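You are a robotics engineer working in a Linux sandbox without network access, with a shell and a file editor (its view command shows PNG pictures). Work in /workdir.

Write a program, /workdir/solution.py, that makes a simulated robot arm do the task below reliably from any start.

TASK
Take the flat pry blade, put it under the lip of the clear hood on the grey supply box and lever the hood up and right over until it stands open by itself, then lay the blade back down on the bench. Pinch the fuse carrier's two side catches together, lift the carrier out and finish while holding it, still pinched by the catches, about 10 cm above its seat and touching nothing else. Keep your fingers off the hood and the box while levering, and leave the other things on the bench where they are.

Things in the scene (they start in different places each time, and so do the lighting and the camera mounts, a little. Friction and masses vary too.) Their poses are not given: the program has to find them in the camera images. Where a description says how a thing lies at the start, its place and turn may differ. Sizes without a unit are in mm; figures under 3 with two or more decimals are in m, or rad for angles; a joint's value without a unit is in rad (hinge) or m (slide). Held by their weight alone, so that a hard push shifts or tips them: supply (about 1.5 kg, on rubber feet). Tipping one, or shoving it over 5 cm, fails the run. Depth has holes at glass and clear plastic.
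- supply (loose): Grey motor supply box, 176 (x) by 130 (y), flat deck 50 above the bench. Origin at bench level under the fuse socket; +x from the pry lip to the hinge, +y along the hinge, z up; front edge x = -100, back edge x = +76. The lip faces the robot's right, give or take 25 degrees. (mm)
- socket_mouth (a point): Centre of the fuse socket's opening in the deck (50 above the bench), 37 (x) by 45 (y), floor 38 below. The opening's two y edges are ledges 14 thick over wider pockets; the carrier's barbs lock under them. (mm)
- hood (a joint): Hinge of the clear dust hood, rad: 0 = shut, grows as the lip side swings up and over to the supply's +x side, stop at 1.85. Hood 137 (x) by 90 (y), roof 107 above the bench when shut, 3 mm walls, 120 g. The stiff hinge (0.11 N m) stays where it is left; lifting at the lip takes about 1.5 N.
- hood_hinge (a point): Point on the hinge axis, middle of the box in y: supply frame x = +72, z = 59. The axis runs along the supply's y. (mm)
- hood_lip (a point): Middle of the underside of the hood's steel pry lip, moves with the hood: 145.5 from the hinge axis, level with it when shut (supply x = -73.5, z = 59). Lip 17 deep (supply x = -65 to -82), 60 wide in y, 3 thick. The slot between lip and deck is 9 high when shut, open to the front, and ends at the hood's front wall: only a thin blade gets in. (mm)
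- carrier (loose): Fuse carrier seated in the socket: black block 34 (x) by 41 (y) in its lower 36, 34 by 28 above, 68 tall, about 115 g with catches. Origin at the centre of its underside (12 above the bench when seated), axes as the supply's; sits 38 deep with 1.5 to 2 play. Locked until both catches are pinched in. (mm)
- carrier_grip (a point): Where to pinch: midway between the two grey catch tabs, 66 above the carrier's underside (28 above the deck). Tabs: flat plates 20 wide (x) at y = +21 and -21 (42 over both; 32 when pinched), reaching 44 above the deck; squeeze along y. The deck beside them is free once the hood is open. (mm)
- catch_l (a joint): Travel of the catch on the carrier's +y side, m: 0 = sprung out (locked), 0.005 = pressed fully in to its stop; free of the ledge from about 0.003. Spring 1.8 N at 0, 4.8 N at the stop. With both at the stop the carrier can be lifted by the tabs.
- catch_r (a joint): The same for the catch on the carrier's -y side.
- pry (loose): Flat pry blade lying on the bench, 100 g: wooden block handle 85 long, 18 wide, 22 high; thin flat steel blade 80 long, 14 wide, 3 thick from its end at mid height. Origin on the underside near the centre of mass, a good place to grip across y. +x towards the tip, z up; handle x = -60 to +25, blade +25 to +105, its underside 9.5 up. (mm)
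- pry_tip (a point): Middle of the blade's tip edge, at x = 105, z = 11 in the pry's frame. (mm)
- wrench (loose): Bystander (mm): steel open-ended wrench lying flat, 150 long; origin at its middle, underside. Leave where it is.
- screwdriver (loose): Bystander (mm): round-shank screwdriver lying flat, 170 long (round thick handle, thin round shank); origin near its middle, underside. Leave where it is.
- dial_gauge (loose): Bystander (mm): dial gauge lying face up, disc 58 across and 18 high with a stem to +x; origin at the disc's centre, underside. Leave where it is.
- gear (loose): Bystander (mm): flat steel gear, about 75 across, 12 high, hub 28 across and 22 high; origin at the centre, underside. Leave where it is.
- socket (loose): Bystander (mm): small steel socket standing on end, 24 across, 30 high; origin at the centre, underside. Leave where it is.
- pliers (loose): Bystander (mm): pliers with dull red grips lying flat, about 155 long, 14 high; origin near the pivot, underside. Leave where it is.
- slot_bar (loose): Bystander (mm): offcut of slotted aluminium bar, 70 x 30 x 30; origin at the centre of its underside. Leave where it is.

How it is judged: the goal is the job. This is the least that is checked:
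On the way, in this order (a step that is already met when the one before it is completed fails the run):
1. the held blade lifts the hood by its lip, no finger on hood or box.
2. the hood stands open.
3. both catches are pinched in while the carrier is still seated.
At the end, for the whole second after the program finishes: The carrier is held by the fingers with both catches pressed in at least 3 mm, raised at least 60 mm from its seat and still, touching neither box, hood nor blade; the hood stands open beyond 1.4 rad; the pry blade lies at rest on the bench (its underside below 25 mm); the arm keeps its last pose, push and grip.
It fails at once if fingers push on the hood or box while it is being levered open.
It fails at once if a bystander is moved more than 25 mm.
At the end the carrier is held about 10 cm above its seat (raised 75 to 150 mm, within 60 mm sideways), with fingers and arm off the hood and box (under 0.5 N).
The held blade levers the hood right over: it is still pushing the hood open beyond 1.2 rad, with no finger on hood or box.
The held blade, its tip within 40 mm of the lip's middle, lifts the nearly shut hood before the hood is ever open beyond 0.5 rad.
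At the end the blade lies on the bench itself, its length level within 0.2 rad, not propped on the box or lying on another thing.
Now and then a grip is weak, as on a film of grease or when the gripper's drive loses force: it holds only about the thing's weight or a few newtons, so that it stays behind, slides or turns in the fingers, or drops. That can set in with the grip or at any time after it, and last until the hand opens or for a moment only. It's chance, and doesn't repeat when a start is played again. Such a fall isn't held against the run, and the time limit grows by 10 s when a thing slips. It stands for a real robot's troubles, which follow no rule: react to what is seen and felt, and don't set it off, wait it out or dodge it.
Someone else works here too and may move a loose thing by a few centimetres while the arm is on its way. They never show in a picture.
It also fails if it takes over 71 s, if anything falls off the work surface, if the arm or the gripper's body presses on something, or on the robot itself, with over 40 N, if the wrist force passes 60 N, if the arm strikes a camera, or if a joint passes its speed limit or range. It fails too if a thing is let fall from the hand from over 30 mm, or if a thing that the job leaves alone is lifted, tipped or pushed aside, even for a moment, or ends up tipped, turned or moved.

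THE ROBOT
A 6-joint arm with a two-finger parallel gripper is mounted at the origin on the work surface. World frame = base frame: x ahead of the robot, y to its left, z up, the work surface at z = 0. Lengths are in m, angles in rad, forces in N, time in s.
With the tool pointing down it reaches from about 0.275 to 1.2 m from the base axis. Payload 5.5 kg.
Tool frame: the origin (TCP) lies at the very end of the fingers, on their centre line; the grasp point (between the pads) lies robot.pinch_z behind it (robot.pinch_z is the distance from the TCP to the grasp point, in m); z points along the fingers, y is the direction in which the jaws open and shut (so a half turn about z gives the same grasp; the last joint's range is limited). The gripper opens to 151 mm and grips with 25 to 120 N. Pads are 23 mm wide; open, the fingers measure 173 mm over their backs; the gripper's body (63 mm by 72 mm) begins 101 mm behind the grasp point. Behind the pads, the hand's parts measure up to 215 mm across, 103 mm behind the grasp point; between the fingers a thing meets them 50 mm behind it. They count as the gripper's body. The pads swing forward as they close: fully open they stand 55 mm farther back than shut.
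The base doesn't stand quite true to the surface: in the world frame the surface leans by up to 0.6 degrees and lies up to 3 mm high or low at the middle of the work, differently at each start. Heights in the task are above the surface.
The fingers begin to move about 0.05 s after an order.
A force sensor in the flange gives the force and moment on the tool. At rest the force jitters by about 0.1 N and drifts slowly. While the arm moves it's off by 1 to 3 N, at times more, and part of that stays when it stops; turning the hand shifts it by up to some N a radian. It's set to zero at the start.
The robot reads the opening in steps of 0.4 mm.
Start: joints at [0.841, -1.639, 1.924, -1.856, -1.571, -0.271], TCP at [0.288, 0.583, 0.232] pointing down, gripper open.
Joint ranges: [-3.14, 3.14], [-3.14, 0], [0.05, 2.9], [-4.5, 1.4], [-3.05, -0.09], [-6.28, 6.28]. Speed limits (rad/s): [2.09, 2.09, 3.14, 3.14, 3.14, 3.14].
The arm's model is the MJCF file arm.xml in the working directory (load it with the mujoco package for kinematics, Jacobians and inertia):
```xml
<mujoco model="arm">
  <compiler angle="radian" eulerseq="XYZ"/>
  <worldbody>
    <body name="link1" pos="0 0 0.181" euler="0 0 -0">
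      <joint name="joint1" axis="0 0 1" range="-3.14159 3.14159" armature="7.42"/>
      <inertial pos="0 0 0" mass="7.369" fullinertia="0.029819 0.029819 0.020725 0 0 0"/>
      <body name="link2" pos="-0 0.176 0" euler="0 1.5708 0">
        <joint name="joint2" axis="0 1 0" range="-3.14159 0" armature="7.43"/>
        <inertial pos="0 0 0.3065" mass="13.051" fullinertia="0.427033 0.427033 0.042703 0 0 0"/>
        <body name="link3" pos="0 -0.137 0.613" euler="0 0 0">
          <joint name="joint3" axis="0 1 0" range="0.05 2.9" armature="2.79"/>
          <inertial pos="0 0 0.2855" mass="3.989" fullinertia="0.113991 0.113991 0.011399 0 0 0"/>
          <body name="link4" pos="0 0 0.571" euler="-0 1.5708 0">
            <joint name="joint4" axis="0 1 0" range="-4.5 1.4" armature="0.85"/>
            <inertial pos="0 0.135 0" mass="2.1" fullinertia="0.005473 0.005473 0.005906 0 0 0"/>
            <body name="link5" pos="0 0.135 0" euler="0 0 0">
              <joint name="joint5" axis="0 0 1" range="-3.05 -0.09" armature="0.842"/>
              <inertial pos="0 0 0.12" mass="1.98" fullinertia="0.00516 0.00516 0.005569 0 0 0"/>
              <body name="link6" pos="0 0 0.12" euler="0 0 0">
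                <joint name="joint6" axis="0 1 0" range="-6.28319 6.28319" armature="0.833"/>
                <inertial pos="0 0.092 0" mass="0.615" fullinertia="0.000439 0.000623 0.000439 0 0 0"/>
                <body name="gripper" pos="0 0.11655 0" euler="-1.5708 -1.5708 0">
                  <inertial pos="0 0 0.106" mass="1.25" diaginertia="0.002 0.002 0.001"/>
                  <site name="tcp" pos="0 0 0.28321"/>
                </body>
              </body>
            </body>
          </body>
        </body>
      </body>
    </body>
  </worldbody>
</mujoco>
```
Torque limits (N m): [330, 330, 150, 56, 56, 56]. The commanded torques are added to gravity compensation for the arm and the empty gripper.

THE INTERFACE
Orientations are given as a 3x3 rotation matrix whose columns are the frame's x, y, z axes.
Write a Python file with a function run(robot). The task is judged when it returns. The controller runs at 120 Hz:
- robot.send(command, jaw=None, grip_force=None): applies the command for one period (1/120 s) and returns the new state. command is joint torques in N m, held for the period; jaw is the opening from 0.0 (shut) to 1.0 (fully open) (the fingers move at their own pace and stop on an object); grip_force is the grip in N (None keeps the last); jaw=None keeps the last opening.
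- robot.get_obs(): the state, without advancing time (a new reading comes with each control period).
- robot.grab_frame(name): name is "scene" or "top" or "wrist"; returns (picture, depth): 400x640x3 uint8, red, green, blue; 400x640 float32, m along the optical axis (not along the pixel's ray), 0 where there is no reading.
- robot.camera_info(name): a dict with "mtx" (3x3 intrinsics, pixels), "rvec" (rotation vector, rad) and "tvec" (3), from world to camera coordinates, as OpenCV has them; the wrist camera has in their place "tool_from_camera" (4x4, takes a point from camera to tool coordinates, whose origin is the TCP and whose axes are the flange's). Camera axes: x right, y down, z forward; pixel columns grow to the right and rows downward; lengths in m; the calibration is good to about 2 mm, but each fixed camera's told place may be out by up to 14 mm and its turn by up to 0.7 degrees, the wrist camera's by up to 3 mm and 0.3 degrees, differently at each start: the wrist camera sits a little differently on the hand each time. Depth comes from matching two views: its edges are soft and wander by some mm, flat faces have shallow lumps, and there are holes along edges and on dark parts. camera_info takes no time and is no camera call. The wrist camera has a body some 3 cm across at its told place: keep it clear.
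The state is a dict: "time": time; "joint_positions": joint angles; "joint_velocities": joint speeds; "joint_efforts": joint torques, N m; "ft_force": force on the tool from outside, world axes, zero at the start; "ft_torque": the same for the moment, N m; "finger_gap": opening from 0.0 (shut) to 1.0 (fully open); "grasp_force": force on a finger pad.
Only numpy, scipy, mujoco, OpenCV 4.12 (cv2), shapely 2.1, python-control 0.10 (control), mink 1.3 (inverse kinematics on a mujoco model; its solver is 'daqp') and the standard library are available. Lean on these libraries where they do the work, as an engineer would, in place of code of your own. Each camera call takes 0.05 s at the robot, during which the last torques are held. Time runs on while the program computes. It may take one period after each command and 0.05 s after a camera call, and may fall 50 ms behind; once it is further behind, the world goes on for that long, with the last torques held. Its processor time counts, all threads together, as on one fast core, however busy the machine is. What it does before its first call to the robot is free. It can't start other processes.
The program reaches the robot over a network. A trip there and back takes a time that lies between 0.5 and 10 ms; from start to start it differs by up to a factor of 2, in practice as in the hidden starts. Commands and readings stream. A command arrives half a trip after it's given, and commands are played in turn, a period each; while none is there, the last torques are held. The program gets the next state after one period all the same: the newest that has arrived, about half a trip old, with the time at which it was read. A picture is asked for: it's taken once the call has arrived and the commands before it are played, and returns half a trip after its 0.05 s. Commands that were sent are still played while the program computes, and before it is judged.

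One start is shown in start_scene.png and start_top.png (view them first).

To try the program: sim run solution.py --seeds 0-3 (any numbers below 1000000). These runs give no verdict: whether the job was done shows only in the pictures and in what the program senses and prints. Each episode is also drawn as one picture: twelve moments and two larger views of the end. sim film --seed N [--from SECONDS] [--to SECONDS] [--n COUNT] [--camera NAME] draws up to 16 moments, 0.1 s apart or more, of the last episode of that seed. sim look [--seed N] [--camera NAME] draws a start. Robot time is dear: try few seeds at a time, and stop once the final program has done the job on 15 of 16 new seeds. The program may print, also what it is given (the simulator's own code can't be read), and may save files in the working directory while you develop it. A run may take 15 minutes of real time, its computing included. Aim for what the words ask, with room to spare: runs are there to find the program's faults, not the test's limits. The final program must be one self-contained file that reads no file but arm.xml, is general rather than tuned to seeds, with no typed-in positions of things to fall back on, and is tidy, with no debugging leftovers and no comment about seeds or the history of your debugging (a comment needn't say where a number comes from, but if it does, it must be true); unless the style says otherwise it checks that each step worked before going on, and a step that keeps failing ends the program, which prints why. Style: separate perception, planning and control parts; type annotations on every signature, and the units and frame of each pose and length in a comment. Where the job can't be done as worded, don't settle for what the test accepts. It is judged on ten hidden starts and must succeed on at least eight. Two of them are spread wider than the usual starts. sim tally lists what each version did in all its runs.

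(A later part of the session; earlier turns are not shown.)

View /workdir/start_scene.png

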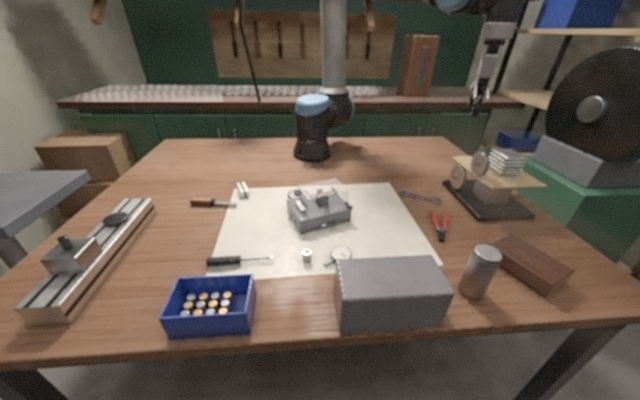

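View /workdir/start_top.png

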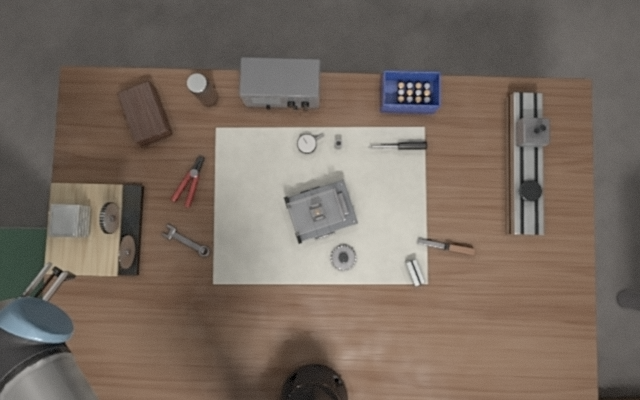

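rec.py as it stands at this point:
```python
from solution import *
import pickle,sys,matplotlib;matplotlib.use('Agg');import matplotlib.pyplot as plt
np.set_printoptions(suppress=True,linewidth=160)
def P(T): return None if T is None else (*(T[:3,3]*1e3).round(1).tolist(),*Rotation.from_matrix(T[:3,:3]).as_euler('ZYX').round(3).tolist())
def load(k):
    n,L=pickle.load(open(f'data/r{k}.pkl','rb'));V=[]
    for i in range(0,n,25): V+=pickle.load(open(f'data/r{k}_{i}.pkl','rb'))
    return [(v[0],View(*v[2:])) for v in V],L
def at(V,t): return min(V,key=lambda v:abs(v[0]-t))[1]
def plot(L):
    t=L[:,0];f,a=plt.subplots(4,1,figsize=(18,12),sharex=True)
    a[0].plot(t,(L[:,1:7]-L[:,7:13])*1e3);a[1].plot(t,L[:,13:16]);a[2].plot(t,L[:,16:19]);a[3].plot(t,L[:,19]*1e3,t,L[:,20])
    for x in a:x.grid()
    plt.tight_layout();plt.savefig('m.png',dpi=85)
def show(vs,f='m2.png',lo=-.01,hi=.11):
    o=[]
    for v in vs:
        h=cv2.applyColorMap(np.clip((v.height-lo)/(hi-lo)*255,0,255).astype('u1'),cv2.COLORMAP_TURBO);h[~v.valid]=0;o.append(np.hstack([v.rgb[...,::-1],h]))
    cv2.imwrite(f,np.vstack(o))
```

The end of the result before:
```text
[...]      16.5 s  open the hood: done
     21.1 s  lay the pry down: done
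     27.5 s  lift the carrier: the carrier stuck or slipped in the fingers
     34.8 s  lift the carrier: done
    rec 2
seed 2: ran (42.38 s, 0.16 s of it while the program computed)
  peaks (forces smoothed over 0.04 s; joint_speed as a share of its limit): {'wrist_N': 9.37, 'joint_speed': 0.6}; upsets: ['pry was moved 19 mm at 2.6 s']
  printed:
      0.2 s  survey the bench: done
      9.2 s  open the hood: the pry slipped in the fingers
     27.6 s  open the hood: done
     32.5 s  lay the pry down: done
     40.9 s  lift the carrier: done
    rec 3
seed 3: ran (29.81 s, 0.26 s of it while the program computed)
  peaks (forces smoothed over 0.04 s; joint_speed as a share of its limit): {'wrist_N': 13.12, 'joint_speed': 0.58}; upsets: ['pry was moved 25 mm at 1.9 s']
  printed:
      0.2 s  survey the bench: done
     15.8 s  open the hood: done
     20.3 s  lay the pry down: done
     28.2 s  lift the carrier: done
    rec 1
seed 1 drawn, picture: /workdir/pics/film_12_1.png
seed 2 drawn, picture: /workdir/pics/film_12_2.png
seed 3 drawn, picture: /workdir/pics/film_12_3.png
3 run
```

```bash
cd /workdir; python -c "
from rec import *
V,L=load(2);plot(L[L[:,0]>23])
for t,v in V:
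  if 24.5<t<28: print(round(t,2),measure_held_cap(v),P(v.tool))
V,L=load(3)
for t,v in V:
  if 4.5<t<12: print(round(t,2),P(measure_held_pry(v)),P(v.tool),L[np.searchsorted(L[:,0],t),19:])
"
```

View /workdir/m.png

View /workdir/pics/film_12_2.png

```text
24.65 [0.00029693 0.00006734 0.01750574] (630.7, 50.5, 100.4, 1.923, 0.0, -3.133)
24.81 [0.00025482 0.00011284 0.00588604] (630.7, 50.5, 88.7, 1.922, 0.001, -3.133)
24.97 [ 0.00031918 -0.00008346 -0.00533125] (630.6, 50.6, 77.5, 1.921, 0.001, -3.133)
25.48 [ 0.00028779  0.00006385 -0.02191079] (630.5, 50.6, 61.0, 1.92, 0.001, -3.133)
26.37 [-0.00024651 -0.00032383 -0.01808069] (632.5, 50.7, 64.7, 1.92, 0.001, -3.133)
26.43 [-0.00005648 -0.00048707 -0.01739942] (633.0, 50.6, 65.1, 1.92, 0.001, -3.133)
4.56 (0.8, -0.2, 21.3, 0.002, 0.003, -3.142) (430.2, -399.1, 27.9, 1.155, -0.002, 3.142) [0.04407237 0.        ]
4.73 (0.4, -0.1, 9.6, 0.002, 0.001, -3.142) (430.3, -398.8, 16.1, 1.155, -0.003, -3.142) [0.04407237 0.        ]
5.12 (-0.3, 0.0, -6.2, 0.001, -0.0, -3.142) (430.3, -398.5, 0.4, 1.156, -0.004, -3.142) [0.04407237 0.        ]
5.93 (-0.2, 0.3, -4.9, -0.0, -0.001, -3.142) (431.0, -399.3, 1.8, 1.156, -0.004, 3.141) [  0.01045785 106.27449552]
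6.37 (-0.2, -0.1, -4.8, 0.003, -0.001, -3.142) (431.0, -399.2, 16.8, 1.156, -0.004, -3.141) [  0.01045785 106.17459541]
8.56 (-0.5, 0.2, 2.6, -0.006, 0.014, 3.142) (480.6, -27.5, 145.9, 1.236, -0.012, 3.138) [  0.00821688 107.66321032]
10.46 (-0.5, 0.2, 2.6, -0.004, 0.013, 3.142) (430.2, -399.1, 138.8, 1.148, 0.008, 3.14) [  0.00821688 107.69807839]
11.22 (-0.3, 0.2, 2.5, -0.003, 0.013, 3.142) (430.1, -399.3, 58.9, 1.149, 0.007, 3.14) [  0.00821688 107.69897136]
11.81 (-0.1, 0.1, 2.5, -0.001, 0.013, 3.142) (430.0, -399.5, 16.8, 1.151, 0.007, 3.14) [  0.00821688 107.69743719]
```

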